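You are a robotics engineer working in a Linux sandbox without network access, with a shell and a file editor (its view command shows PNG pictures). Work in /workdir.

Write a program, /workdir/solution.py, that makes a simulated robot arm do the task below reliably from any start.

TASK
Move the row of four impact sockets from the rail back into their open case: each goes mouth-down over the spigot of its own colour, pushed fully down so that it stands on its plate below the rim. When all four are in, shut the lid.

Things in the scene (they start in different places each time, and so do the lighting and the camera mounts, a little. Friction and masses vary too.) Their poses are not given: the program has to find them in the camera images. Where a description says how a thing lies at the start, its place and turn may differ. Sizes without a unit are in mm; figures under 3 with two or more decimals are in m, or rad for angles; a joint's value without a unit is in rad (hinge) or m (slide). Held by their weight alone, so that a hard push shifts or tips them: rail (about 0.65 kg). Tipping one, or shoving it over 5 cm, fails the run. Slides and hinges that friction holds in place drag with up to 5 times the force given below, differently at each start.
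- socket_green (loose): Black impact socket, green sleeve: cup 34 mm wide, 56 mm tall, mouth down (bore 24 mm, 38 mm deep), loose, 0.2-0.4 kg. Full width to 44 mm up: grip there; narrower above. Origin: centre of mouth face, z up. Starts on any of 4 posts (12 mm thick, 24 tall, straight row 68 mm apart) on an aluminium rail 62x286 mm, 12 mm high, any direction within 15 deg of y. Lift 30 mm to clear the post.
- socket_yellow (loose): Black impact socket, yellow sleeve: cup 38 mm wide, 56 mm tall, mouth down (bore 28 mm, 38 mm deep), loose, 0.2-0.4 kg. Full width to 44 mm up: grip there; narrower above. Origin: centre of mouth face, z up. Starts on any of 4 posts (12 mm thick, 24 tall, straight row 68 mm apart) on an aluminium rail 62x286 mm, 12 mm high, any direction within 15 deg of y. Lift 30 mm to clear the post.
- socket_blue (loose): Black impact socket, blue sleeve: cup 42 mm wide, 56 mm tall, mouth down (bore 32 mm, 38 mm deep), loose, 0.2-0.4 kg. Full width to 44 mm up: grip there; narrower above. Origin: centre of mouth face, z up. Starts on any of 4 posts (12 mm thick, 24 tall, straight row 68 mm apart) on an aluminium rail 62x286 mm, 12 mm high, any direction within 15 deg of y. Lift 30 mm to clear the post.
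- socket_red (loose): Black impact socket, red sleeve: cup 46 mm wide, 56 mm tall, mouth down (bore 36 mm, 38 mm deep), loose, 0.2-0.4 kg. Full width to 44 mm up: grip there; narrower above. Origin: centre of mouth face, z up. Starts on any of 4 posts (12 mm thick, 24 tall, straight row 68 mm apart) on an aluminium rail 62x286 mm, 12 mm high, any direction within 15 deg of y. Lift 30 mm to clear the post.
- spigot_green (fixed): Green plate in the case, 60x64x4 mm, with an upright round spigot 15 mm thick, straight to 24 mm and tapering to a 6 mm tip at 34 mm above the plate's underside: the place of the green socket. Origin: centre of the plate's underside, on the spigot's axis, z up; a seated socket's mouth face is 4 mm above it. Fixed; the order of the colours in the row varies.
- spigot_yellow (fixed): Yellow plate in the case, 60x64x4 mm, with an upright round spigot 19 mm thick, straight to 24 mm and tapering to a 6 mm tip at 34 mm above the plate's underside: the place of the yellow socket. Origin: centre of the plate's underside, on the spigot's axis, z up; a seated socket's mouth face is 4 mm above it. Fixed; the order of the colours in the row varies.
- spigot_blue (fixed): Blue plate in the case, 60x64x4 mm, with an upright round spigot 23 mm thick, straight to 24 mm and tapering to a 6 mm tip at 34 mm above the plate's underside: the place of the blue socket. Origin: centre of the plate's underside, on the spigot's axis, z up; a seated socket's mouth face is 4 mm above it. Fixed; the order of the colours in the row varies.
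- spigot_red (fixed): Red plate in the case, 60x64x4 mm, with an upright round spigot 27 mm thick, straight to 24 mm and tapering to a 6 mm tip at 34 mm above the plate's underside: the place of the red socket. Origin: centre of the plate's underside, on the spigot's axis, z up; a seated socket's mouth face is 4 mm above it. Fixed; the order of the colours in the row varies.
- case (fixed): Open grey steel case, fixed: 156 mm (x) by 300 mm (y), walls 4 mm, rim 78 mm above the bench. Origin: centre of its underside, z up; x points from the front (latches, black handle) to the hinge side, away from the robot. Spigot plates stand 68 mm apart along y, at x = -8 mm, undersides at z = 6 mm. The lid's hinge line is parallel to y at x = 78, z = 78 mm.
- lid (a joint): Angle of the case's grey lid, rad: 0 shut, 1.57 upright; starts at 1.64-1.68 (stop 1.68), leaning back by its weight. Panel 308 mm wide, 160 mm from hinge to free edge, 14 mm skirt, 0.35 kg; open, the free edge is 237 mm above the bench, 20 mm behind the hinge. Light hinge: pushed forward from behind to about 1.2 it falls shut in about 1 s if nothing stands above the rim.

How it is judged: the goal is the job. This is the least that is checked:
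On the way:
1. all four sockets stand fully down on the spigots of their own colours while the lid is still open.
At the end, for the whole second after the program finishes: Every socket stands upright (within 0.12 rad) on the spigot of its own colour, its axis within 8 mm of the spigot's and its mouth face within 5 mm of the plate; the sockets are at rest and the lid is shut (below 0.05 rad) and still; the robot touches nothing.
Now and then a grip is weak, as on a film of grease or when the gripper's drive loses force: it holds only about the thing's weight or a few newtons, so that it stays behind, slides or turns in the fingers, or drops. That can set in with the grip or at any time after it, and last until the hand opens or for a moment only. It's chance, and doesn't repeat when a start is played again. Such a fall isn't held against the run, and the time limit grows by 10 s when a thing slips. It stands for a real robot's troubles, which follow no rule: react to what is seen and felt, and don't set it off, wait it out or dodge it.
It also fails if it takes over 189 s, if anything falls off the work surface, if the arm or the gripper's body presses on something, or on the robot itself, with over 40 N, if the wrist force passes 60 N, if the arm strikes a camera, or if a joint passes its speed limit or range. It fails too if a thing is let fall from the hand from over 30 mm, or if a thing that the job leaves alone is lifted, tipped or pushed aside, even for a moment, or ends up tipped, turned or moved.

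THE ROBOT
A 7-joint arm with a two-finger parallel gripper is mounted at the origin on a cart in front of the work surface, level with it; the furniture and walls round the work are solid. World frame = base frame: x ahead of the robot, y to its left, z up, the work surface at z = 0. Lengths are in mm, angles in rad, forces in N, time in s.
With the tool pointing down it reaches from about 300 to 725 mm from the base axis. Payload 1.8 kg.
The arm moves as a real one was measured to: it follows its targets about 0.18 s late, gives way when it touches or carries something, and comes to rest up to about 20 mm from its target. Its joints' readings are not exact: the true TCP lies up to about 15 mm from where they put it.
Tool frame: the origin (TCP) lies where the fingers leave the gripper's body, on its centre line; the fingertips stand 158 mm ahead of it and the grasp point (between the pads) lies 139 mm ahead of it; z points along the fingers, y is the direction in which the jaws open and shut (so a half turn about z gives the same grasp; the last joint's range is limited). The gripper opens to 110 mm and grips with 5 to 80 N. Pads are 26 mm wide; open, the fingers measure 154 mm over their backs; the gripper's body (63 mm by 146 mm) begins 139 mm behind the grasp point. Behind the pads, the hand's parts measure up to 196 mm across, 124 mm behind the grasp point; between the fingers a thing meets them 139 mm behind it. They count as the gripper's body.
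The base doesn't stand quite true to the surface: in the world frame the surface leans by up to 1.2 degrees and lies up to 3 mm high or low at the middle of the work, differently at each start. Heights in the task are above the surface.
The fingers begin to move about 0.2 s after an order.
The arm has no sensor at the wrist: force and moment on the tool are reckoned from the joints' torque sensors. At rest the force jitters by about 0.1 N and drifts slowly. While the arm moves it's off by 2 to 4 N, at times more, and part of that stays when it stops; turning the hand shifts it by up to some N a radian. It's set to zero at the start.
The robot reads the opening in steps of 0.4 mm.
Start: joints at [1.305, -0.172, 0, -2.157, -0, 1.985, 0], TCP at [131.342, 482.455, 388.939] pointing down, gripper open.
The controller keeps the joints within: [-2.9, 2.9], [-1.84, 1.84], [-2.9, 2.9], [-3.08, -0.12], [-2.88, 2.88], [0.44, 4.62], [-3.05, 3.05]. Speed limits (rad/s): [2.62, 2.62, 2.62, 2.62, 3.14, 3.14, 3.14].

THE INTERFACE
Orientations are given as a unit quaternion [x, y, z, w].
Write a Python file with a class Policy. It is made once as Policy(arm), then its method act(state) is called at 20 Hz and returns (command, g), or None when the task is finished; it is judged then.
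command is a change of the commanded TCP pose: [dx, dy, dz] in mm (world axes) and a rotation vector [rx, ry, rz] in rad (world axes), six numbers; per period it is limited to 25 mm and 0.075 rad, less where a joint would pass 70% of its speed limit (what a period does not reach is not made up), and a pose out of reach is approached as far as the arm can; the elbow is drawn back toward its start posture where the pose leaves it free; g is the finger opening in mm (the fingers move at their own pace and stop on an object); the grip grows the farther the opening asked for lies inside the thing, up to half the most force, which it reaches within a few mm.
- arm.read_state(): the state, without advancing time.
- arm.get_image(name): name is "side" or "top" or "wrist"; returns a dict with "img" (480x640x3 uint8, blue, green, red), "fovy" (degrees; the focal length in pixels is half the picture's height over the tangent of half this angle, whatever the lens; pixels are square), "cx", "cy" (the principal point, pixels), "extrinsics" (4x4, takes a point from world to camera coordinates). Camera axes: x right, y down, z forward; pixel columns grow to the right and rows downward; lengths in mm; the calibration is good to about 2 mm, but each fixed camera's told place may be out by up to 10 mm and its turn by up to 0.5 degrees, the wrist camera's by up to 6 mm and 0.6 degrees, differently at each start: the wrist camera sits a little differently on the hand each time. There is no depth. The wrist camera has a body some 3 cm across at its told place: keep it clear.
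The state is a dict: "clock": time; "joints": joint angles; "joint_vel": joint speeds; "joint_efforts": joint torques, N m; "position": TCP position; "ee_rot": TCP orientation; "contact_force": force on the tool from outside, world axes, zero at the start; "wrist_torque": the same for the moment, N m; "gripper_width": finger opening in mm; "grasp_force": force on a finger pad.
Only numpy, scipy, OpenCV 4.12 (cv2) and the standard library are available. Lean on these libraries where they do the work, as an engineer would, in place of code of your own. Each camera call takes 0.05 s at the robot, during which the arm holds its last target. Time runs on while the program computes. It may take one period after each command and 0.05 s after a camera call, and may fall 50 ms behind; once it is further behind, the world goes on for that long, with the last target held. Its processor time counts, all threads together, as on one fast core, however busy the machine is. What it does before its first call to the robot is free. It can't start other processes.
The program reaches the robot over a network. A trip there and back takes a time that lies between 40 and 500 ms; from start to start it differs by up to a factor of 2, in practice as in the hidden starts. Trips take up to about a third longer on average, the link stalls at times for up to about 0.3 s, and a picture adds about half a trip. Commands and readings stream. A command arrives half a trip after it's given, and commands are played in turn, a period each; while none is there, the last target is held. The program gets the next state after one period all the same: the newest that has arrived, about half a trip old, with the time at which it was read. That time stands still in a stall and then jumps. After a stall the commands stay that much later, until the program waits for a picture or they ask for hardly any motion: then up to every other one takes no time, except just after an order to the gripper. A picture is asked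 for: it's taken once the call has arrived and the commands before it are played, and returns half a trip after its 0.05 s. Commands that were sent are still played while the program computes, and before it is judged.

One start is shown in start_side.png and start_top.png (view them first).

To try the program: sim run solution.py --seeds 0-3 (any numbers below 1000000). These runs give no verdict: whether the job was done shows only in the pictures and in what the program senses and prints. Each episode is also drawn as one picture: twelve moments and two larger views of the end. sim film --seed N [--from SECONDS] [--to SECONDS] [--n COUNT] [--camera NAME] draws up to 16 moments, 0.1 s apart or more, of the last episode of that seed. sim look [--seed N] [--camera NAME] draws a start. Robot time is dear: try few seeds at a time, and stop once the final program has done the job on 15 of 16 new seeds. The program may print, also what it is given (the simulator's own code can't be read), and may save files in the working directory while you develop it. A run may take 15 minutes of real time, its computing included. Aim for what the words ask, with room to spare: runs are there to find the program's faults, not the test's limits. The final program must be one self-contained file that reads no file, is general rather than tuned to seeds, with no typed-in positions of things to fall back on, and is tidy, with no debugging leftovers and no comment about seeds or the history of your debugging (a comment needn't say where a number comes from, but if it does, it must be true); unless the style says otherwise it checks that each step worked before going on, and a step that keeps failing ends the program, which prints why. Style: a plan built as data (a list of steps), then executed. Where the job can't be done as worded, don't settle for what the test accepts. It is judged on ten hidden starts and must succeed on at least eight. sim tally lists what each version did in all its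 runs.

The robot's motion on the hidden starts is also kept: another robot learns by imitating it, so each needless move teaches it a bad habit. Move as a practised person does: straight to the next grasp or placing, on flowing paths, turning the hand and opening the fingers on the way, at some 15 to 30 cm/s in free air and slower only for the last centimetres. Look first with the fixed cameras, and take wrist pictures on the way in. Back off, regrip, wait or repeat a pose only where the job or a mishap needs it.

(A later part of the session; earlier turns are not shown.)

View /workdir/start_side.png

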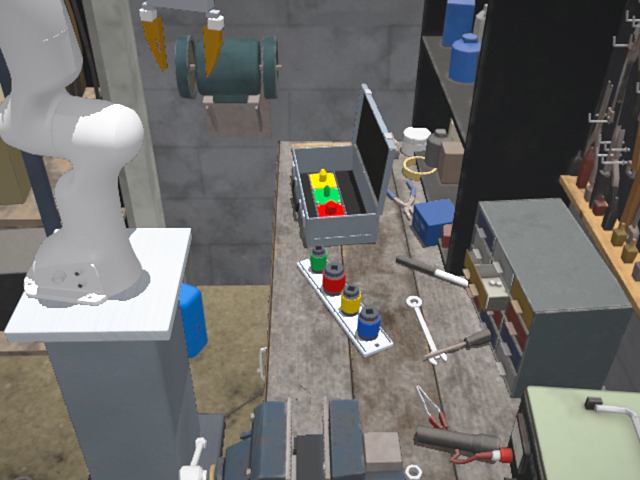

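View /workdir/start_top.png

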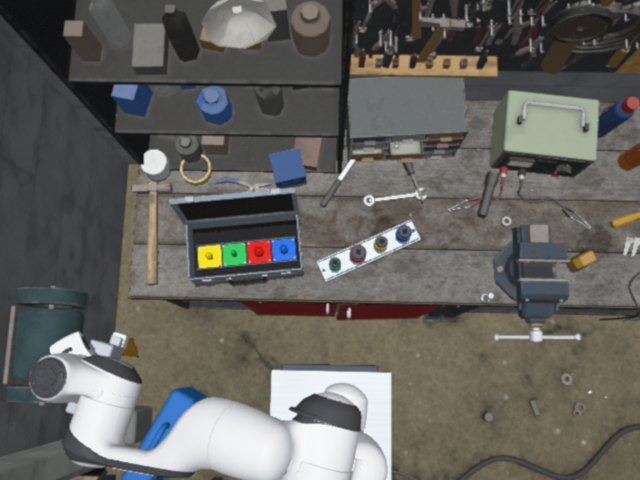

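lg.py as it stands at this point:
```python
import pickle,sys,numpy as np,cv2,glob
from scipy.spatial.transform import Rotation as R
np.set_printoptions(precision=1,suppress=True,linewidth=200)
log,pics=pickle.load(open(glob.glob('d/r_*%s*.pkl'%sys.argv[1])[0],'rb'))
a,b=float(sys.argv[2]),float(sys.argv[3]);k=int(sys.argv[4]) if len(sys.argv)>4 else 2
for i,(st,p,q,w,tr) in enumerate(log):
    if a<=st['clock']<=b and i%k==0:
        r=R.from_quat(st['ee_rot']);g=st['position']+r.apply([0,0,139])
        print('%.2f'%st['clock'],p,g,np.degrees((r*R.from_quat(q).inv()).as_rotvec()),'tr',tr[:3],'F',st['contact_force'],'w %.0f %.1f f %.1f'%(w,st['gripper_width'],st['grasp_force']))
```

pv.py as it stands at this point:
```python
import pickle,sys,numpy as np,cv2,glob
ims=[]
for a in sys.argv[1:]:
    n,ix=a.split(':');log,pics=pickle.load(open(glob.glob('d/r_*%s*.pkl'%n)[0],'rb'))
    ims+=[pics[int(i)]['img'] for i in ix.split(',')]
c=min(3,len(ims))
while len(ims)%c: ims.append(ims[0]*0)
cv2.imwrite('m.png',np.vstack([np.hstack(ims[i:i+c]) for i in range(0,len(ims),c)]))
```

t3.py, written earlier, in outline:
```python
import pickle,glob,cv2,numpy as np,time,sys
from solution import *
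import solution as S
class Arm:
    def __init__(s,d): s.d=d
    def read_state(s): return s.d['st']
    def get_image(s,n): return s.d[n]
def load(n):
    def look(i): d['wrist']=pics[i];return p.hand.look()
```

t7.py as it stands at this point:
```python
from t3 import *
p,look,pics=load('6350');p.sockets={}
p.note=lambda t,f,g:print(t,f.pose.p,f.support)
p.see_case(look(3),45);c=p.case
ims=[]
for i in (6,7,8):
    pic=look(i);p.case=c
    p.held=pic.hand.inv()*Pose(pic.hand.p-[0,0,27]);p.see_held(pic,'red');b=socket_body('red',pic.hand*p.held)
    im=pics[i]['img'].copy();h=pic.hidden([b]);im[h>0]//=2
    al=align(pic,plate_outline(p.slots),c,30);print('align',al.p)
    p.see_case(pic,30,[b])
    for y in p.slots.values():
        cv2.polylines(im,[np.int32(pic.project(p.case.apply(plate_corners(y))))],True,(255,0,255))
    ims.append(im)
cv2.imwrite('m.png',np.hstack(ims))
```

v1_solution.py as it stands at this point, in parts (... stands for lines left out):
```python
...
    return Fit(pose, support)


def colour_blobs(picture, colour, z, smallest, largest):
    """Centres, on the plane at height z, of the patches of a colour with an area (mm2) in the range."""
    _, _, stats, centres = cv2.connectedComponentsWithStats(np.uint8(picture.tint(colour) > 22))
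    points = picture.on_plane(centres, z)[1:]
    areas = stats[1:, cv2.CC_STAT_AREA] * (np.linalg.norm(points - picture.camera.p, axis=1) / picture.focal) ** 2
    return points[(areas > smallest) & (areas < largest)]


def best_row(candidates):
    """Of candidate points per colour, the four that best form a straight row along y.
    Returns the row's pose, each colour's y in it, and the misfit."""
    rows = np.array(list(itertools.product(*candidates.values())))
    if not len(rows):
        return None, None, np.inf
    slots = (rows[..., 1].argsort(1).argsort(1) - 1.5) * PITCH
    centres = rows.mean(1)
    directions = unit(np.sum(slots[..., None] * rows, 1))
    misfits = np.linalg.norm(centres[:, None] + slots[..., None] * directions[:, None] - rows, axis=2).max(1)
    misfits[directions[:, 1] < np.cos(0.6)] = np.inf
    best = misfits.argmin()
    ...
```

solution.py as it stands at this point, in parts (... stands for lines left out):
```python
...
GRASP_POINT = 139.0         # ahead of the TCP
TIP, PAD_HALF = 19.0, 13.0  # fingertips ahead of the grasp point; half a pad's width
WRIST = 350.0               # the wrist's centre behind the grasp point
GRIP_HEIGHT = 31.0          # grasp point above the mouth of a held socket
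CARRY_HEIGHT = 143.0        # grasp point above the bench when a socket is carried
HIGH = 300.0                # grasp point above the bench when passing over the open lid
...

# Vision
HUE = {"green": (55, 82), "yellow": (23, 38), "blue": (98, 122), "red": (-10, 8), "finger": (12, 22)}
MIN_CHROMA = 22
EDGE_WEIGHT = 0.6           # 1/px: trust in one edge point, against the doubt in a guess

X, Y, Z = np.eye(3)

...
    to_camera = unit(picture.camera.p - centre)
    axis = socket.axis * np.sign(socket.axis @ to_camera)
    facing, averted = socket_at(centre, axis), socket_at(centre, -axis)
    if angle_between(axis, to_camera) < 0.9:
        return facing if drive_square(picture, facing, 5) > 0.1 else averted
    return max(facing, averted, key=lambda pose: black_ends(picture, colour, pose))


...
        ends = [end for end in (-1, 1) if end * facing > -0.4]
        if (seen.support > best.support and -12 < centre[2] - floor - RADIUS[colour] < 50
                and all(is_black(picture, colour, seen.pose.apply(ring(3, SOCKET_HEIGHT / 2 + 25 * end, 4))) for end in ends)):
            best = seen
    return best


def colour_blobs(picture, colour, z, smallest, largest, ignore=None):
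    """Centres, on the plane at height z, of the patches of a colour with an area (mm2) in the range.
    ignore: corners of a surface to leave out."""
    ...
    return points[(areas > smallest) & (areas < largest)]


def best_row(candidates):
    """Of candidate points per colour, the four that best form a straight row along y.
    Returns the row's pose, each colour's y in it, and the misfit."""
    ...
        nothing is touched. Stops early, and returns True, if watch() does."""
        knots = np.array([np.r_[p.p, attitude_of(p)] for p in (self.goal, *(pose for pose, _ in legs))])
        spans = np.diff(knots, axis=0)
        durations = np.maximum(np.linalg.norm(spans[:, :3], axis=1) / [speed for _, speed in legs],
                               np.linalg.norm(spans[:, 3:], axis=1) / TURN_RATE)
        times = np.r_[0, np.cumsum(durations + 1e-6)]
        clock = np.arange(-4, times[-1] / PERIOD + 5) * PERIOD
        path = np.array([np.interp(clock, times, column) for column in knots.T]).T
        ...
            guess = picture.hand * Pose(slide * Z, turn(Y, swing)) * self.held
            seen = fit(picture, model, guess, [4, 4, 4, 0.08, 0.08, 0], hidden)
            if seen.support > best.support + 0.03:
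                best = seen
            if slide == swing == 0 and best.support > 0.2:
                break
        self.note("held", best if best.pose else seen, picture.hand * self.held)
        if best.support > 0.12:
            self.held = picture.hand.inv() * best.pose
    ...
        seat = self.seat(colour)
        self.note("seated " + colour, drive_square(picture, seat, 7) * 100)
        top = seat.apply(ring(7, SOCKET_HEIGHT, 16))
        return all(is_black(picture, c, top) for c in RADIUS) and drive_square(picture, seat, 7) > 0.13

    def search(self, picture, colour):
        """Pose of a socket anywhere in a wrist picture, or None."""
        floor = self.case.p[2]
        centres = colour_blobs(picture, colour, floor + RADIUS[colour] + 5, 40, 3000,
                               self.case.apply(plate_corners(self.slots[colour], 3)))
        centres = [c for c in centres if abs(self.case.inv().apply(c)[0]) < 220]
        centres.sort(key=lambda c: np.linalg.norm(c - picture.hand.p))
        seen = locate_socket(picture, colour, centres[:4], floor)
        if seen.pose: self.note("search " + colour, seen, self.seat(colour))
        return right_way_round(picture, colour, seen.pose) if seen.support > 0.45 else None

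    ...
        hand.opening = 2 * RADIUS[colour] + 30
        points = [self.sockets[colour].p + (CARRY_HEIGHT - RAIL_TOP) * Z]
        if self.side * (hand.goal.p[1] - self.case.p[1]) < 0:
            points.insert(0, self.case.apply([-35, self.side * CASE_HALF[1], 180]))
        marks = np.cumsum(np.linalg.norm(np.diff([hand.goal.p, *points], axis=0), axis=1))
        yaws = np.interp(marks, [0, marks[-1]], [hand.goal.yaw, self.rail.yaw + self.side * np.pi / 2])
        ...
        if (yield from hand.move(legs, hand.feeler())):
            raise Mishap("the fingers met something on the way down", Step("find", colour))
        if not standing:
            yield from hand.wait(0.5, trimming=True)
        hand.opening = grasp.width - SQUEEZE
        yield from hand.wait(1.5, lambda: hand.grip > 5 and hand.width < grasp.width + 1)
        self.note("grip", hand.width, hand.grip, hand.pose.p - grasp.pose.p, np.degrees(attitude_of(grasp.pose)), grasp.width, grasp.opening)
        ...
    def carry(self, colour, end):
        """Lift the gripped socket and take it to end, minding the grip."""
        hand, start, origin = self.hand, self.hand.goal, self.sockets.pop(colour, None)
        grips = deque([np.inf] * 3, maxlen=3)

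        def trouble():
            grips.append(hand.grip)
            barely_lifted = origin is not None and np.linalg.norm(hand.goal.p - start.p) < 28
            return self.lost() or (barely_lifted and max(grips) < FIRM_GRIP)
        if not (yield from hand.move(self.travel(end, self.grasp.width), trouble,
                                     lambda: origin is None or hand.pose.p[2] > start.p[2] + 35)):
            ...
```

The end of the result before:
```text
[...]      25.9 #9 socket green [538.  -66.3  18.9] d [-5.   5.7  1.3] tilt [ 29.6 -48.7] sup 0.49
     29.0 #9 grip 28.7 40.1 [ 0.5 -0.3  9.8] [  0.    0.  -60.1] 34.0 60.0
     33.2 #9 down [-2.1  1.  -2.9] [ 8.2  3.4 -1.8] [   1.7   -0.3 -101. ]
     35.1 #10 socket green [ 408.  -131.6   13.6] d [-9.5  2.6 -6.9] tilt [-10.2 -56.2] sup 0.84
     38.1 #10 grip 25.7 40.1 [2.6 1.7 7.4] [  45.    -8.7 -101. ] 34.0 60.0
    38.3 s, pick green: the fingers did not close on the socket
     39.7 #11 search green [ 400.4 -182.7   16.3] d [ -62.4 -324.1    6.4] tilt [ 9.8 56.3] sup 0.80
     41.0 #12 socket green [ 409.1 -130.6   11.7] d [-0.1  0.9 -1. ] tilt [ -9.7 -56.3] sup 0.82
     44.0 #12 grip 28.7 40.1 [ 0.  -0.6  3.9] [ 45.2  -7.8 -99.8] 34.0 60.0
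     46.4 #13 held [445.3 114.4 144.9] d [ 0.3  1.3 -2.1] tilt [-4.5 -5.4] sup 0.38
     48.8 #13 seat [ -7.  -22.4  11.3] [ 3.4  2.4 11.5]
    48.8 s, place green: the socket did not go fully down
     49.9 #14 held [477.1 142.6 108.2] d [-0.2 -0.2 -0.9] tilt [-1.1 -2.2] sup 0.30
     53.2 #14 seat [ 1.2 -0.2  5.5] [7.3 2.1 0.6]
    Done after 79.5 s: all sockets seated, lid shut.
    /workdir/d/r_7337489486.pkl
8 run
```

```bash
cd /workdir; sed -n '/^seed 57/,$p' o.txt | grep "case \["; python3 lg.py 9486 46 49 4; python3 pv.py 7235:8,9 1026:7 2260:5,6 9486:13; cat > t7.py <<'E'
from t3 import *
p,look,pics=load('7235')
for i in (8,9):
    pic=look(i);s=p.search(pic,'green')
    for k in (1,-1):
        q=socket_at(sleeve_centre(s),k*s.axis);print(i,q.axis,np.degrees(angle_between(q.axis,unit(pic.camera.p-q.p))),drive_square(pic,q,5),black_ends(pic,'green',q))
E
python3 t7.py
```

View /workdir/m.png

```text
      6.8 #3 case [472.7 245.1   2.9] d [ 2.8 -2.1 -0.6] tilt [-0.  0.] sup 0.14
     12.0 #5 case [474.2 248.3   2.6] d [ 1.6  3.2 -0.2] tilt [-0.  -0.1] sup 0.52
     22.3 #7 case [473.  246.9   1.1] d [-1.2 -1.4 -1.5] tilt [-0.  -0.1] sup 0.33
     23.9 #8 case [476.  242.8  -0.1] d [ 3.  -4.1 -1.2] tilt [-0.1 -0. ] sup 0.64
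     39.7 #11 case [462.  249.7 -11. ] d [-14.    6.8 -10.9] tilt [-0.1 -0. ] sup 0.14
     46.4 #13 case [477.8 249.2  -6.5] d [ 1.8  6.3 -6.4] tilt [-0.1  0. ] sup 0.11
     49.9 #14 case [477.5 249.4   0. ] d [1.5 6.6 0.1] tilt [-0.1 -0. ] sup 0.13
     60.4 #16 case [474.7 249.2   4. ] d [-1.3  6.4  4.1] tilt [-0.1 -0.2] sup 0.65
     72.2 #18 case [475.  250.    3.5] d [ 0.3  0.8 -0.5] tilt [-0.1 -0.1] sup 0.55
     76.0 #19 case [477.5 246.5   3.4] d [ 2.5 -3.5 -0.1] tilt [-0.1 -0.2] sup 0.79
46.14 [461.3 142.6 159.9] [435.1  45.1 154.4] [28.9 -3.2 -1.8] tr [-0.6  0.7  2.9] F [ 6.   0.9 -2.5] w 20 28.4 f 40.0
46.34 [463.2 152.6 160.4] [429.3  81.9 156.5] [14.7 -3.4 -0.4] tr [1.  1.1 3.2] F [ 5.5  3.8 -3. ] w 20 28.4 f 40.0
46.92 [463.5 153.6 154.2] [452.9 135.6 150.4] [ 7.   0.6 -0.7] tr [2.1 0.2 4. ] F [ 6.1  0.8 -2.9] w 20 28.4 f 40.0
47.10 [464.5 156.6 133. ] [451.9 134.  143.2] [ 8.   1.4 -1.1] tr [ 2.5 -1.   6.2] F [ 5.2  1.4 -1.6] w 20 28.4 f 40.0
47.33 [465.2 158.9 107.8] [451.7 137.1 136.9] [ 7.2  1.  -1. ] tr [3.7 0.2 7.6] F [ 5.8  0.1 -2.8] w 20 28.4 f 40.0
47.52 [465.3 159.2  87.2] [451.1 136.3 126.8] [ 4.8  0.2 -0.7] tr [5.9 2.5 9.4] F [ 6.3 -0.4 -0.9] w 20 28.4 f 40.0
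47.73 [465.3 159.2  72.4] [451.6 137.4 106.8] [ 3.5 -0.2 -0.4] tr [7.1 3.5 9.8] F [ 4.8 -0.1 -2.7] w 20 28.4 f 40.0
47.92 [465.3 159.2  60.3] [451.2 138.1  86.5] [ 3.   0.1 -0.3] tr [9.1 5.6 9.9] F [ 5.1  1.1 -2.7] w 20 28.4 f 40.0
47.96 [465.3 159.2  48.3] [451.3 138.1  83. ] [ 2.9  0.2 -0.3] tr [10.3  6.8 10.4] F [ 5.8  1.6 -3. ] w 20 28.4 f 40.0
48.33 [465.3 159.2  39. ] [453.3 137.   66. ] [ 1.9  0.3 -0.2] tr [10.5  7.  10.2] F [ 6.8 -0.9 -2. ] w 20 28.4 f 40.0
48.52 [465.3 159.2  36.1] [455.  136.6  64. ] [ 1.7  0.1 -0.2] tr [10.5  7.  10.2] F [ 6.6 -1.1 -2.1] w 20 28.4 f 40.0
48.73 [465.3 159.2  36.1] [458.1 136.9  54.6] [ 1.4 -0.3  0.2] tr [10.5  7.  10.2] F [ 7.9  0.1 -2.3] w 20 28.4 f 40.0
48.93 [465.3 159.2  42.5] [460.  137.3  52.6] [ 0.4 -0.8  0.6] tr [13.2  9.7  9.5] F [5.  3.2 4.2] w 20 28.4 f 40.0
8 [ 0.9  -0.43 -0.09] 116.76681537764613 0.0006773472 0.18065944
8 [-0.9   0.43  0.09] 55.06880473244173 0.26750916 0.15502827
9 [-0.9   0.44  0.05] 88.62272318869636 0.033050537 0.193222
9 [ 0.9  -0.44 -0.05] 81.95824591358658 -0.00040733814 0.053215463
```

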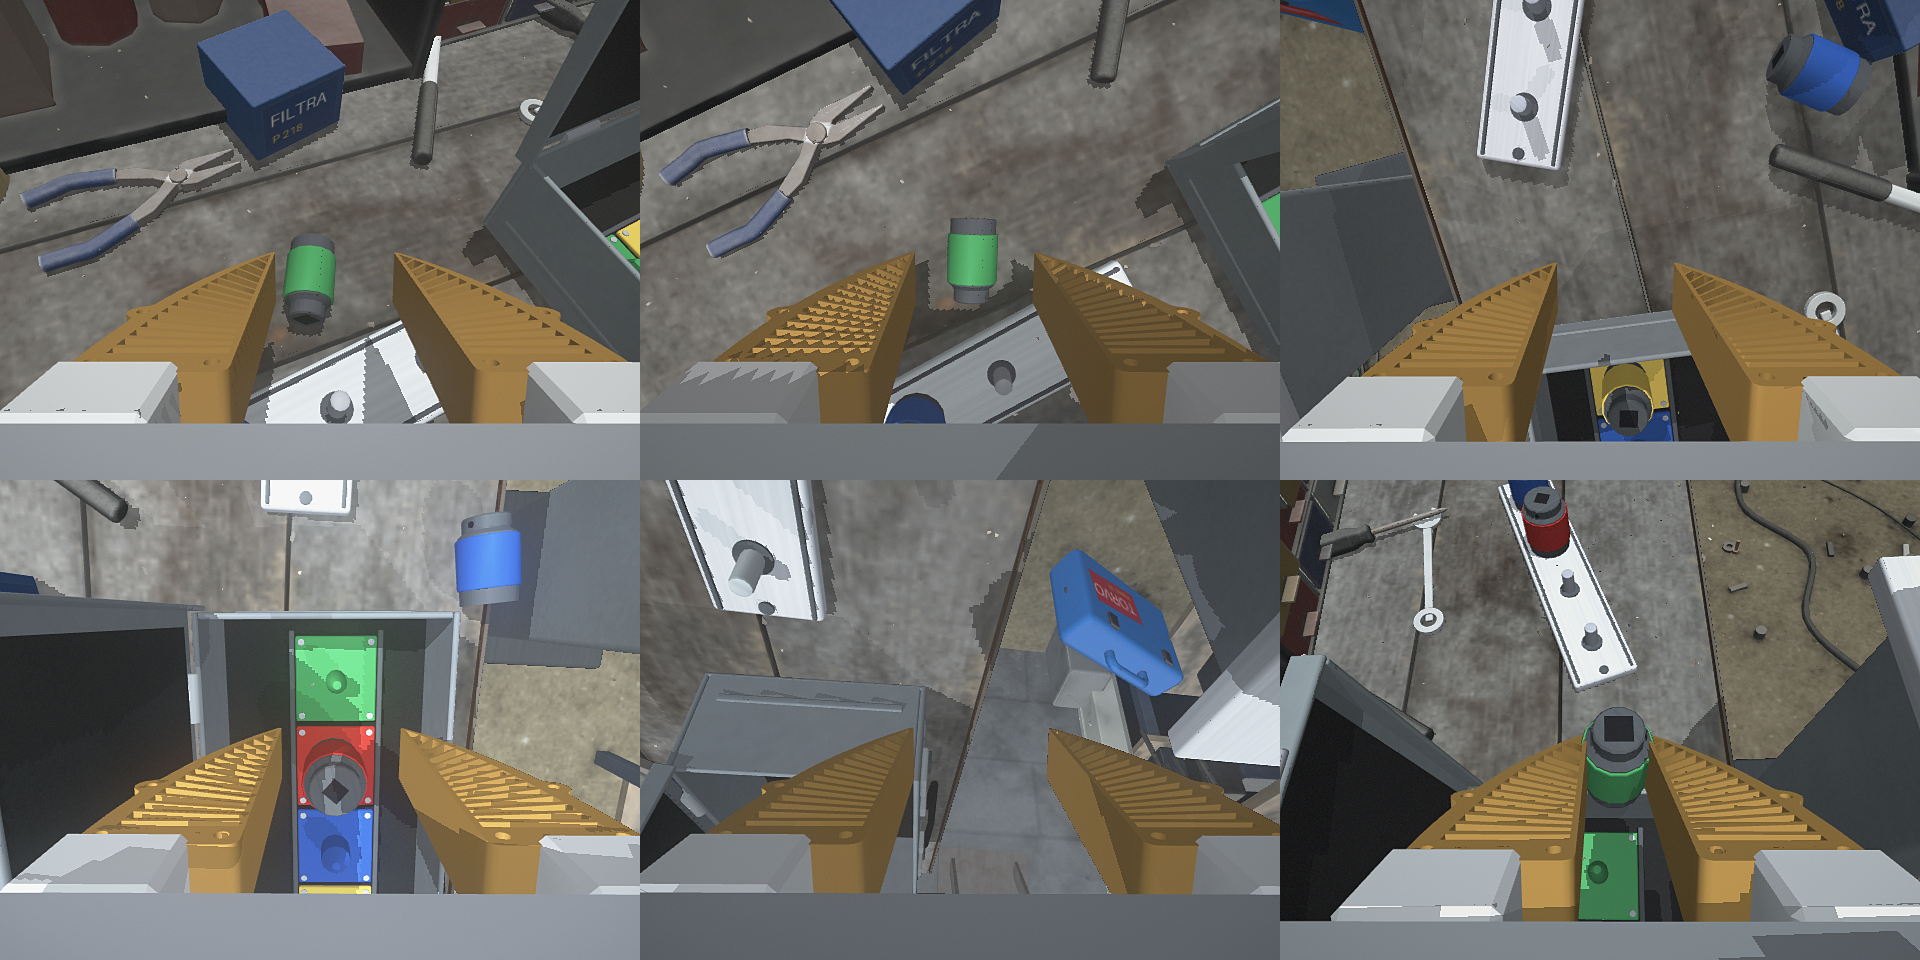

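```bash
cd /workdir; python3 - <<'E'
s=open('solution.py').read()
def rep(a,b):
    global s
    assert s.count(a)==1,(a,s.count(a)); s=s.replace(a,b)
def between(a,b,new):
    global s
    i=s.index(a);j=s.index(b,i);s=s[:i]+new+s[j:]
between("    if angle_between(axis, to_camera) < 0.9:","    return max(facing, averted",'''    slant = angle_between(axis, to_camera)
    if slant < 1.2 and drive_square(picture, facing, 5) > SQUARE_CONTRAST:
        return facing
    if slant < 0.9:
        return averted
''')
rep("drive_square(picture, seat, 7) > 0.13","drive_square(picture, seat, 7) > SQUARE_CONTRAST")
rep("MIN_CHROMA = 22\n","MIN_CHROMA = 22\nSQUARE_CONTRAST = 0.13      # least darkening that counts as a socket's drive square\n")
rep('''        durations = np.maximum(np.linalg.norm(spans[:, :3], axis=1) / [speed for _, speed in legs],
                               np.linalg.norm(spans[:, 3:], axis=1) / TURN_RATE)
''','''        leans = np.linalg.norm(knots[:, 3:5], axis=1)
        turn_rates = TURN_RATE / (1 + 1.2 * np.maximum(leans[1:], leans[:-1]))  # a leaning hand works the joints harder
        durations = np.maximum(np.linalg.norm(spans[:, :3], axis=1) / [speed for _, speed in legs],
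                               np.linalg.norm(spans[:, 3:], axis=1) / turn_rates)
''')
between("def colour_blobs(","def best_row",'''def colour_blobs(picture, colour, z, smallest, largest):
    """Centres, on the plane at height z, of the patches of a colour with an area (mm2) in the range."""
    _, _, stats, centres = cv2.connectedComponentsWithStats(np.uint8(picture.tint(colour) > MIN_CHROMA))
    points = picture.on_plane(centres, z)[1:]
    areas = stats[1:, cv2.CC_STAT_AREA] * (np.linalg.norm(points - picture.camera.p, axis=1) / picture.focal) ** 2
    return points[(areas > smallest) & (areas < largest)]


def colour_spots(picture, colour, z, ignore):
    """Places on the plane at height z, some 4 cm apart, where a colour shows outside the polygon `ignore`."""
    mask = np.uint8(picture.tint(colour) > 1.5 * MIN_CHROMA)
    cv2.fillConvexPoly(mask, np.int32(np.round(picture.project(ignore))), 0)
    points = picture.on_plane(np.argwhere(mask)[:, ::-1], z)
    cells, cell_of, counts = np.unique(points[:, :2] // 40, axis=0, return_inverse=True, return_counts=True)
    return [points[cell_of == i].mean(0) for i in np.flatnonzero(counts > 25)]


''')
rep("cells, cell_of, counts","_, cell_of, counts")
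between("        centres = colour_blobs(picture, colour, floor","        if seen.pose: self.note",'''        plate = self.case.apply(plate_corners(self.slots[colour], 3))
        spots = [p for p in colour_spots(picture, colour, floor + RADIUS[colour] + 5, plate)
                 if -150 < p[0] - self.case.p[0] < 230]
        spots.sort(key=lambda p: np.linalg.norm(p - picture.hand.p))
        seen = locate_socket(picture, colour, spots[:12], floor)
''')
rep('''            best = seen
    return best
''','''            best = seen
        if best.support > 0.7 and axis is axes[-1]:
            break
    return best
''')
rep("GRIP_HEIGHT = 31.0 ","GRIP_HEIGHT = 29.0 ")
rep('''        grips = deque([np.inf] * 3, maxlen=3)

        def trouble():
            grips.append(hand.grip)
''','''        weak = set()  # times of the readings in a row that show a weak grip

        def trouble():
            if hand.grip < FIRM_GRIP:
                weak.add(hand.state["clock"])
            else:
                weak.clear()
''')
rep("max(grips) < FIRM_GRIP","len(weak) >= 3")
rep("self.case.apply([-35, self.side * CASE_HALF[1], 180])","self.case.apply([-25, self.side * (CASE_HALF[1] + 25), 180])")
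rep("            yield from hand.wait(0.5, trimming=True)\n","            yield from hand.wait(1.2, lambda: np.linalg.norm(hand.pose.p - grasp.pose.p) < 3, trimming=True)\n")
open('solution.py','w').write(s)
E
sed -n '/^# -* the job/,$p' solution.py; sim film --seed 57 --from 76.5 --to 80 --n 12
```

```bash
cd /workdir; sleep 20; ls -t pics | head -2; cp pics/$(ls -t pics | head -1) m2.png
```

View /workdir/m2.png

```text
# ---------------------------------------------------------------- the job

Step = namedtuple("Step", "action colour", defaults=[None])


class Mishap(Exception):
    """A step did not work. The remedy lists the steps to take next (by default, the same step again)."""

    def __init__(self, reason, *remedy):
        super().__init__(reason)
        self.remedy = list(remedy)


class Policy:
    def __init__(self, arm):
        self.hand = Hand(arm)
        self.case = self.rail = None    # poses
        self.slots = self.posts = None  # colour -> y of its spigot in the case, and of its post on the rail
        self.side = 1                   # +1 or -1: the end of the case (along y) at which the rail lies
        self.sockets = {}               # colour -> pose of a socket that rests at a known place
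        self.grasp = self.held = None   # the present grasp, and the pose of its socket in the hand
        self.sighted = set()            # which of "rail" and "case" the wrist camera has measured
        self.commands = self.execute([Step("survey")])

    def act(self, state):
        self.hand.state = state
        return next(self.commands, None)

    def execute(self, plan):
        """Run the steps in turn. Steps that one returns, or that its mishap calls for, come next
        and replace those still planned for the same socket."""
        tries = Counter()
        while plan:
            step, *plan = plan
            name = " ".join(filter(None, step))
            tries[step] += 1
            try:
                sequel = yield from getattr(self, step.action)(*filter(None, step[1:]))
            except Mishap as mishap:
                print(f"{self.hand.state['clock']:.1f} s, {name}: {mishap}")
                sequel = mishap.remedy or [step]
            if sequel and tries[step] >= MAX_TRIES:
                print(f"Giving up: '{name}' did not succeed in {MAX_TRIES} tries.")
                return
            if sequel:
                plan = sequel + [s for s in plan if s.colour is None or s.colour != step.colour]
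        print(f"Done after {self.hand.state['clock']:.1f} s: all sockets seated, lid shut.")

    def note(self, *a):
        pass

    # ---- the scene

    def seat(self, colour):
        """Pose of a socket that stands fully down on its spigot."""
        return self.case * Pose([PLATE_X, self.slots[colour], PLATE_TOP])

    def across(self, row):
        """Hand orientation with the jaws across a row and the camera on the rail's side, off the lid."""
        return pointing_down(row.yaw + self.side * np.pi / 2)

    def in_case(self, x, y, z):
        """Hand pose at a point of the case's frame, square to the case."""
        return Pose(self.case.apply([x, y, z]), self.across(self.case))

    def on_post(self, socket):
        offsets = [socket.p - self.rail.apply([0, y, RAIL_TOP]) for y in self.posts.values()]
        return socket.axis[2] > 0.98 and np.linalg.norm(offsets, axis=1).min() < 22

    def solids(self, but=None):
        """Everything known that the hand must keep clear of, but for one socket."""
        lid = self.case * Pose([CASE_HALF[0], 0, RIM], turn(Y, LID_OPEN)) * Pose([-LID_LENGTH / 2, 0, -LID_SKIRT])
        lid_half = (LID_LENGTH / 2, LID_HALF)
        return [*walls(self.case, CASE_HALF, RIM), *walls(lid, lid_half, LID_SKIRT)[:3],
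                upright_solid(lid * Pose((LID_SKIRT - WALL) * Z), lid_half, 2 * WALL),
                upright_solid(self.case * Pose(PLATE_X * X), (PLATE_HALF[0] + WALL, 2 * PITCH), PLATE_TOP),
                upright_solid(self.rail, RAIL_HALF, RAIL_TOP),
                *(upright_solid(self.rail * Pose([0, y, RAIL_TOP]), (6,), POST_HEIGHT) for y in self.posts.values()),
                *(upright_solid(self.seat(c), (r - 9.5,), SPIGOT_HEIGHT) for c, r in RADIUS.items()),
                *(upright_solid(p, (RADIUS[c],), SOCKET_HEIGHT) for c, p in self.sockets.items() if c != but)]

    def route(self, start, end, opening):
        """Legs from start to end: straight if that is clear, else in line with the spigots, else higher up."""
        solids, bench = self.solids(), self.case.p[2]
        gate = self.case.apply([PLATE_X, self.side * (CASE_HALF[1] + 40), 0])
        first, last = (np.r_[p.p, attitude_of(p)] for p in (start, end))
        share = np.linalg.norm((gate - start.p)[:2]) / sum(np.linalg.norm((gate - p.p)[:2]) for p in (start, end))
        middle = first + share * (last - first)
        middle[:2] = gate[:2]
        options = [[first, last], [first, middle, last]]
        options += [[first, *(np.r_[k[:2], max(k[2], bench + z), k[3:]] for k in (first, last)), last] for z in (220, HIGH)]
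        needed = min(14, clearances(hand_clouds([start, end], opening), solids).min() - 2)
        for knots in options:
            samples = np.vstack([np.linspace(a, b, 12) for a, b in zip(knots, knots[1:])])
            if clearances(hand_clouds(hand_poses(samples), opening), solids).min() > needed:
                break
        return [(pose, FAST) for pose in hand_poses(np.array(knots[1:]))]

    def travel(self, end, opening):
        """Legs that take the hand up out of where it is and on to end."""
        start, legs = self.hand.goal, []
        height = min(end.p[2], self.case.p[2] + CARRY_HEIGHT)
        if start.p[2] < self.case.p[2] + RIM + TIP:
            start = way_in(start)[1]
            legs = [(start, MEDIUM)]
            start = start.at_height(max(height, self.case.p[2] + RIM + TIP + 25))
            legs.append((start, BRISK))
        return legs + self.route(start, end, opening)

    # ---- perception

    def shift_layout(self, shift):
        """Move the top camera's layout by the error that the first wrist picture shows."""
        self.case, self.rail = self.case.shifted(shift), self.rail.shifted(shift)
        self.sockets = {c: pose.shifted(shift) for c, pose in self.sockets.items()}
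        self.sighted.add("rail")

    def see_case(self, picture, reach, bodies=()):
        """Pose of the case by its plates in a wrist picture, or None. The joints' errors change as the
        hand leans, so only a view with the hand upright is kept for later."""
        upright = angle_between(picture.hand.axis, -Z) < 0.3
        model = plate_outline(self.slots)
        hidden = picture.hidden([*bodies, *(socket_body(c, pose) for c, pose in self.sockets.items())])
        guesses = [align(picture, model, self.case.shifted(dz * Z), reach) for dz in ((0,) if upright else (0, -12, 12))]
        seen = max((fit(picture, model, guess, [10, 10, 6, 0.005, 0.005, 0.01], hidden, (12, 6, 3, 2)) for guess in guesses),
                   key=lambda f: f.support)
        self.note("case", seen, self.case)
        if seen.support < 0.08:
            return None
        if upright:
            seated = [c for c, pose in self.sockets.items() if np.linalg.norm(pose.p - self.seat(c).p) < 1]
            self.case = seen.pose
            self.sockets.update({c: self.seat(c) for c in seated})
            self.sighted.add("case")
        return seen.pose

    def see_held(self, picture, colour):
        """Measure how the socket sits in the fingers; it may have slid or turned between them."""
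        model, hidden, best = sleeve_outline(colour), picture.hidden(), Fit(None, 0.0)
        for slide, swing in itertools.product((0, 12, 24), (0, -0.3, 0.3)):
            guess = picture.hand * Pose(slide * Z, turn(Y, swing)) * self.held
            seen = fit(picture, model, guess, [4, 4, 4, 0.08, 0.08, 0], hidden)
            if seen.support > best.support + 0.03:
                best = seen
            if slide == swing == 0 and best.support > 0.2:
                break
        self.note("held", best if best.pose else seen, picture.hand * self.held)
        if best.support > 0.12:
            self.held = picture.hand.inv() * best.pose

    def is_seated(self, picture, colour):
        seat = self.seat(colour)
        self.note("seated " + colour, drive_square(picture, seat, 7) * 100)
        top = seat.apply(ring(7, SOCKET_HEIGHT, 16))
        return all(is_black(picture, c, top) for c in RADIUS) and drive_square(picture, seat, 7) > SQUARE_CONTRAST

    def search(self, picture, colour):
        """Pose of a socket anywhere in a wrist picture, or None."""
        floor = self.case.p[2]
        plate = self.case.apply(plate_corners(self.slots[colour], 3))
        spots = [p for p in colour_spots(picture, colour, floor + RADIUS[colour] + 5, plate)
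                 if -150 < p[0] - self.case.p[0] < 230]
        spots.sort(key=lambda p: np.linalg.norm(p - picture.hand.p))
        seen = locate_socket(picture, colour, spots[:12], floor)
        if seen.pose: self.note("search " + colour, seen, self.seat(colour))
        return right_way_round(picture, colour, seen.pose) if seen.support > 0.45 else None

    # ---- steps

    def survey(self):
        """Find the case and the sockets with the top camera, and lay out the plan."""
        top = self.hand.look("top")
        row, self.slots, misfit = best_row({c: colour_blobs(top, c, PLATE_TOP, 2000, 6000) for c in RADIUS})
        if misfit > 12:
            raise Mishap("the row of plates is not in view")
        self.case = row * Pose([-PLATE_X, 0, -PLATE_TOP])
        candidates = {}
        for colour, radius in RADIUS.items():
            # Seen from above, a sleeve is a crescent on the camera's side of the socket.
            crescents = colour_blobs(top, colour, RAIL_TOP + np.mean(SLEEVE_SPAN) + 8, 25, 1500)
            points = crescents + 0.7 * radius * unit((crescents - top.camera.p) * [1, 1, 0])
            candidates[colour] = [p for p in points if np.linalg.norm(p[:2]) < 800]
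        row, self.posts, misfit = best_row(candidates)
        if misfit > 20:
            raise Mishap("the row of sockets is not in view")
        self.rail = row.at_height(0)
        self.sockets = {c: Pose(self.rail.apply([0, y, RAIL_TOP])) for c, y in self.posts.items()}
        self.side = np.sign(self.rail.p[1] - self.case.p[1])
        if not self.hand.calibrate_camera():
            raise Mishap("the wrist camera does not show the fingers")
        yield from ()
        order = sorted(self.posts, key=lambda c: self.side * self.posts[c])  # nearest to the case first
        return [Step("fly_in", order[0]), *(Step(action, c) for c in order for action in ("pick", "place")),
                Step("inspect"), Step("shut_lid")]

    def fly_in(self, colour):
        """Go from the start to above the first socket, passing well in front of the lid if it is on the way."""
        hand = self.hand
        hand.opening = 2 * RADIUS[colour] + 30
        points = [self.sockets[colour].p + (CARRY_HEIGHT - RAIL_TOP) * Z]
        if self.side * (hand.goal.p[1] - self.case.p[1]) < 0:
            points.insert(0, self.case.apply([-25, self.side * (CASE_HALF[1] + 25), 180]))
        marks = np.cumsum(np.linalg.norm(np.diff([hand.goal.p, *points], axis=0), axis=1))
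        yaws = np.interp(marks, [0, marks[-1]], [hand.goal.yaw, self.rail.yaw + self.side * np.pi / 2])
        yield from hand.move([(Pose(p, pointing_down(yaw)), FAST) for p, yaw in zip(points, yaws)])

    def choose_grasp(self, colour):
        socket, width = self.sockets[colour], 2 * RADIUS[colour]
        if self.on_post(socket):
            return Grasp(Pose(socket.p + GRIP_HEIGHT * Z, self.across(self.rail)), width, width + 30)
        return plan_grasp(colour, socket, self.solids(but=colour), attitude_of(self.hand.goal)[2])

    def approach(self, grasp):
        """Go to just off a grasp, opening the fingers once they have room."""
        hand, solids = self.hand, self.solids()

        def open_on_the_way():
            if hand.opening != grasp.opening:
                if clearances(hand_clouds([hand.goal, hand.pose], grasp.opening), solids).min() > 20:
                    hand.opening = grasp.opening
        end = way_in(grasp.pose)[0]
        if np.linalg.norm(end.p - hand.goal.p) > 20 or (end.r * hand.goal.r.inv()).magnitude() > 0.15:
            yield from hand.move(self.travel(end, hand.opening), open_on_the_way)
        hand.opening = grasp.opening

    def pick(self, colour):
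        """Go to a socket, sight it, and grip it."""
        hand, guess, model = self.hand, self.sockets[colour], sleeve_outline(colour)
        standing = self.on_post(guess)
        grasp = self.choose_grasp(colour)
        yield from self.approach(grasp)
        picture = hand.look()
        swing = 0.01 if standing else 0.1
        seen = fit(picture, model, align(picture, model, guess, 25 if self.sighted else 50),
                   [10, 10, 8, swing, swing, 0], picture.hidden())
        self.note("socket " + colour, seen, guess)
        if standing:
            if seen.support < 0.4:
                raise Mishap("the socket is not where it was", Step("find", colour))
            if not self.sighted:
                self.shift_layout(seen.pose.p - guess.p)
            self.sockets[colour] = seen.pose
            grasp = grasp._replace(pose=Pose(seen.pose.p + GRIP_HEIGHT * Z, grasp.pose.r))
        elif seen.support > 0.5:
            self.sockets[colour] = right_way_round(picture, colour, seen.pose)
            if angle_between(self.sockets[colour].axis, guess.axis) > 0.25:
                raise Mishap("the socket lies otherwise than it seemed", Step("pick", colour), Step("place", colour))
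            grasp = grasp._replace(pose=grasp.pose.shifted(sleeve_centre(seen.pose) - sleeve_centre(guess)))
        near = way_in(grasp.pose)[1]
        last_bit = grasp.pose.shifted(0.4 * (near.p - grasp.pose.p))
        legs = [(near, MEDIUM), (last_bit, 110 if standing else SLOW), (grasp.pose, SLOW if standing else SLOW / 2)]
        if (yield from hand.move(legs, hand.feeler())):
            raise Mishap("the fingers met something on the way down", Step("find", colour))
        if not standing:
            yield from hand.wait(1.2, lambda: np.linalg.norm(hand.pose.p - grasp.pose.p) < 3, trimming=True)
        hand.opening = grasp.width - SQUEEZE
        yield from hand.wait(1.5, lambda: hand.grip > 5 and hand.width < grasp.width + 1)
        self.note("grip", hand.width, hand.grip, hand.pose.p - grasp.pose.p, np.degrees(attitude_of(grasp.pose)), grasp.width, grasp.opening)
        self.grasp = grasp
        if abs(hand.width - grasp.width + 2) > 6:
            yield from self.let_go()
            raise Mishap("the fingers did not close on the socket", Step("find", colour))
        self.held = self.gripped(self.sockets[colour])
        return self.onward(colour) if resting_tilt(self.held) > 0 else None

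    def gripped(self, socket):
        """Pose in the hand of a socket that the pads have just centred and squared."""
        held = self.hand.pose.inv() * socket
        end_to_end = abs(held.axis[1]) > 0.7
        axis = unit(held.axis * ([0, 1, 0] if end_to_end else [1, 0, 1]))
        middle = held.apply(SOCKET_HEIGHT / 2 * Z) * [1, 0, 1]
        return Pose(middle - SOCKET_HEIGHT / 2 * axis, turn_between(Z, axis))

    def lost(self):
        return self.hand.width < self.grasp.width - SQUEEZE + 3

    def let_go(self):
        self.hand.opening = min(self.grasp.opening, self.grasp.width + 18)
        yield from self.hand.wait(0.15)

    def carry(self, colour, end):
        """Lift the gripped socket and take it to end, minding the grip."""
        hand, start, origin = self.hand, self.hand.goal, self.sockets.pop(colour, None)
        weak = set()  # times of the readings in a row that show a weak grip

        def trouble():
            if hand.grip < FIRM_GRIP:
                weak.add(hand.state["clock"])
            else:
                weak.clear()
            barely_lifted = origin is not None and np.linalg.norm(hand.goal.p - start.p) < 28
            return self.lost() or (barely_lifted and len(weak) >= 3)
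        if not (yield from hand.move(self.travel(end, self.grasp.width), trouble,
                                     lambda: origin is None or hand.pose.p[2] > start.p[2] + 35)):
            return
        if not self.lost():
            yield from hand.move([(start, SLOW)])
            yield from self.let_go()
            yield from hand.wait(1.0, lambda: hand.width > self.grasp.width + 5)
            hand.opening = self.grasp.width - SQUEEZE
            yield from hand.wait(1.5, lambda: hand.grip > 5 and hand.width < self.grasp.width + 1)
            self.sockets[colour] = origin
            raise Mishap("the grip was weak, gripped again", *self.onward(colour))
        yield from self.let_go()
        raise Mishap("the socket slipped out", Step("find", colour))

    def onward(self, colour):
        """The steps that take the held socket to its spigot."""
        detour = [Step("set_down", colour), Step("pick", colour)] if resting_tilt(self.held) > 0 else []
        return [*detour, Step("place", colour)]

    def placing_pose(self, colour):
        """The hand pose that seats the held socket: jaws across the case, the hand leaning as the grasp needs."""
        lean = turn(Y, np.arctan2(self.held.axis[0], -self.held.axis[2]))
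        turns = [turn(Z, flip) * self.across(self.case) * lean for flip in (0, np.pi)]
        options = [Pose(self.seat(colour).p - r.apply(self.held.p), r) for r in turns]
        if abs(self.held.axis[0]) < 0.15 and abs(attitude_of(self.hand.goal)[2] - attitude_of(options[0])[2]) < np.pi / 2:
            return options[0]
        others = [s for s in self.solids(but=colour) if np.linalg.norm((s.pose.p - self.seat(colour).p)[:2]) > 1]
        yaw = attitude_of(self.hand.goal)[2]
        costs = [strain(p) + 0.2 * abs(attitude_of(p)[2] - yaw) for p in options]
        return options[np.argmin(costs + crowding(options, self.grasp.width + 18, others, margin=0))]

    def place(self, colour):
        """Carry the held socket to its spigot, sight both, and push it home."""
        hand = self.hand
        rise = CARRY_HEIGHT - GRIP_HEIGHT - PLATE_TOP + 20 * abs(self.held.axis[0])
        off_lid = 0 if "case" in self.sighted else 6
        yield from self.carry(colour, self.placing_pose(colour).shifted(self.case.r.apply([-off_lid, 0, rise])))
        picture = hand.look()
        self.see_held(picture, colour)
        case = self.see_case(picture, 30, [socket_body(colour, picture.hand * self.held)])
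        if case is None:
            raise Mishap("the plates are not in view")
        if resting_tilt(self.held) > 0:
            raise Mishap("the socket has turned in the fingers", *self.onward(colour))
        down, bumped = case * self.case.inv() * self.placing_pose(colour), hand.feeler()
        if (down.r * hand.goal.r.inv()).magnitude() > 0.25:
            raise Mishap("the socket has turned in the fingers")
        legs = [(down.shifted(75 * Z), MEDIUM), (down.shifted((SPIGOT_HEIGHT + 12) * Z), 110), (down.shifted(-5 * Z), SLOW)]
        yield from hand.move(legs, lambda: self.lost() or bumped(), lambda: hand.pose.p[2] > down.p[2] + SPIGOT_HEIGHT)
        yield from hand.wait(1.0, lambda: self.lost() or bumped() or hand.pose.p[2] < down.p[2] + (5 if bumped(4) else 1))
        self.note("seat", hand.pose.p - down.p, hand.force)
        if self.lost():
            yield from self.let_go()
            raise Mishap("the socket slipped out", Step("find", colour))
        if hand.pose.p[2] > down.p[2] + 10:
            raise Mishap("the socket did not go fully down")
        yield from self.let_go()
        self.sockets[colour] = self.seat(colour)

    def resting_pose(self, colour):
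        """The hand pose that sets the held socket on the bench beside the rail, with room for the next grasp."""
        held, tilt, solids = self.held, resting_tilt(self.held), self.solids(but=colour)
        pitch = np.arctan2(held.axis[0], -held.axis[2])
        lean = turn(Y, 0 if abs(held.axis[1]) > 0.7 else pitch - np.sign(pitch) * tilt)
        spots = []
        for distance in (150, 240):
            along = self.rail.inv().apply(self.case.apply([0, self.side * (CASE_HALF[1] + distance), 0]))[1]
            spots.append(min((self.rail.apply([x, along, 0]) for x in (-75, 75)),
                             key=lambda p: abs(self.case.inv().apply(p)[0] - 20)))
        downs, regrips = [], []
        for spot, yaw in itertools.product(spots, np.arange(-5, 6) * np.pi / 6):
            attitude = pointing_down(self.rail.yaw + yaw) * lean
            body = socket_body(colour, Pose([0, 0, 0], attitude) * held)
            downs.append(Pose(spot - [*body.mean(0)[:2], body[:, 2].min() + 1], attitude))
            socket = downs[-1] * held
            jaws = attitude.apply(Y) if tilt > 2 else unit(np.cross(socket.axis, Z))
            options = [grasp_pose(colour, socket, sign * jaws, turn(jaws, -LEAN).apply(-Z), 0) for sign in (-1, 1)]
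            regrips.append(min(options, key=strain))
        yaw = attitude_of(self.hand.goal)[2]
        costs = sum(crowding(poses, self.grasp.width + 26, solids) + [strain(p) for p in poses] for poses in (downs, regrips))
        return downs[np.argmin(costs + [0.1 * abs(attitude_of(p)[2] - yaw) for p in downs])]

    def set_down(self, colour):
        """Put down a socket that can't be seated from this grasp, to take a better one."""
        hand, down = self.hand, self.resting_pose(colour)
        yield from self.carry(colour, down.at_height(self.case.p[2] + CARRY_HEIGHT))
        bumped = hand.feeler()
        yield from hand.move([(down.shifted(20 * Z), MEDIUM), (down.shifted(-8 * Z), SLOW / 2)],
                             lambda: self.lost() or bumped(8), lambda: hand.pose.p[2] > down.p[2] + 15)
        yield from hand.wait(0.5, lambda: bumped(8))
        self.note("down", hand.pose.p - down.p, hand.force, np.degrees(attitude_of(down)))
        lost = self.lost()
        yield from self.let_go()
        if lost:
            raise Mishap("the socket slipped out", Step("find", colour))
        self.sockets[colour] = down * self.held

    def find(self, colour):
        """Look for a socket that is not where it should be: from here first, then from higher up."""
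        hand = self.hand
        self.sockets.pop(colour, None)
        hand.opening = 2 * RADIUS[colour] + 18
        here = hand.goal.at_height(max(hand.goal.p[2], self.case.p[2] + CARRY_HEIGHT))
        y = self.case.inv().apply(here.p)[1]
        views = [self.in_case(PLATE_X, at, HIGH) for at in (y + self.side * 30, self.side * 330, -self.side * 70)]
        for view in (here, *views):
            if np.linalg.norm(view.p - hand.goal.p) > 15:
                yield from hand.move(self.travel(view, hand.opening))
            yield from hand.wait(0.3, trimming=True)
            picture = hand.look()
            self.see_case(picture, 25)
            if self.is_seated(picture, colour):
                self.sockets[colour] = self.seat(colour)
                return None
            socket = self.search(picture, colour)
            if socket is not None:
                self.sockets[colour] = socket
                return [Step("pick", colour), Step("place", colour)]
        raise Mishap("the socket is nowhere to be seen")

    def inspect(self):
        """On the way up to the lid, check that every socket stands on its spigot."""
        hand = self.hand
        view = self.in_case(PLATE_X + 12, self.side * -10, LID_EDGE_Z + TIP + 26)
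        yield from hand.move(self.travel(view, hand.opening))
        picture = hand.look()
        self.see_case(picture, 12)
        astray = [c for c in RADIUS if not self.is_seated(picture, c)]
        if astray:
            raise Mishap(f"{' and '.join(astray)} not seated", *(Step("find", c) for c in astray), Step("inspect"))

    def shut_lid(self):
        """Hook the far finger behind the lid's edge, draw it forward until it falls, and see that it did."""
        hand = self.hand
        hand.opening = 100
        behind, y = LID_EDGE_X + 16 - hand.opening / 2, self.side * -10
        over, low = LID_EDGE_Z + TIP + 26, LID_EDGE_Z + TIP - 28
        stroke = [(behind, over), (behind, low), (behind - 110, low), (behind - 125, low + 30)]
        if (yield from hand.move([(self.in_case(x, y, z), MEDIUM) for x, z in stroke], hand.feeler())):
            yield from hand.move([(hand.goal.at_height(self.case.p[2] + over), MEDIUM)])
            raise Mishap("the finger met the lid's edge")
        yield from hand.wait(0.8)
        picture = hand.look()
        plates = {c: picture.project(self.case.apply(plate_corners(at, -6))) for c, at in self.slots.items()}
        if sum(np.sum(sample(picture.tint(c), corners) > 2 * MIN_CHROMA) for c, corners in plates.items()) > 1:
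            raise Mishap("the lid is still open")
picture: /workdir/pics/part_2_57.png
```

```text
part_2_57.png
film_50_57.png
```

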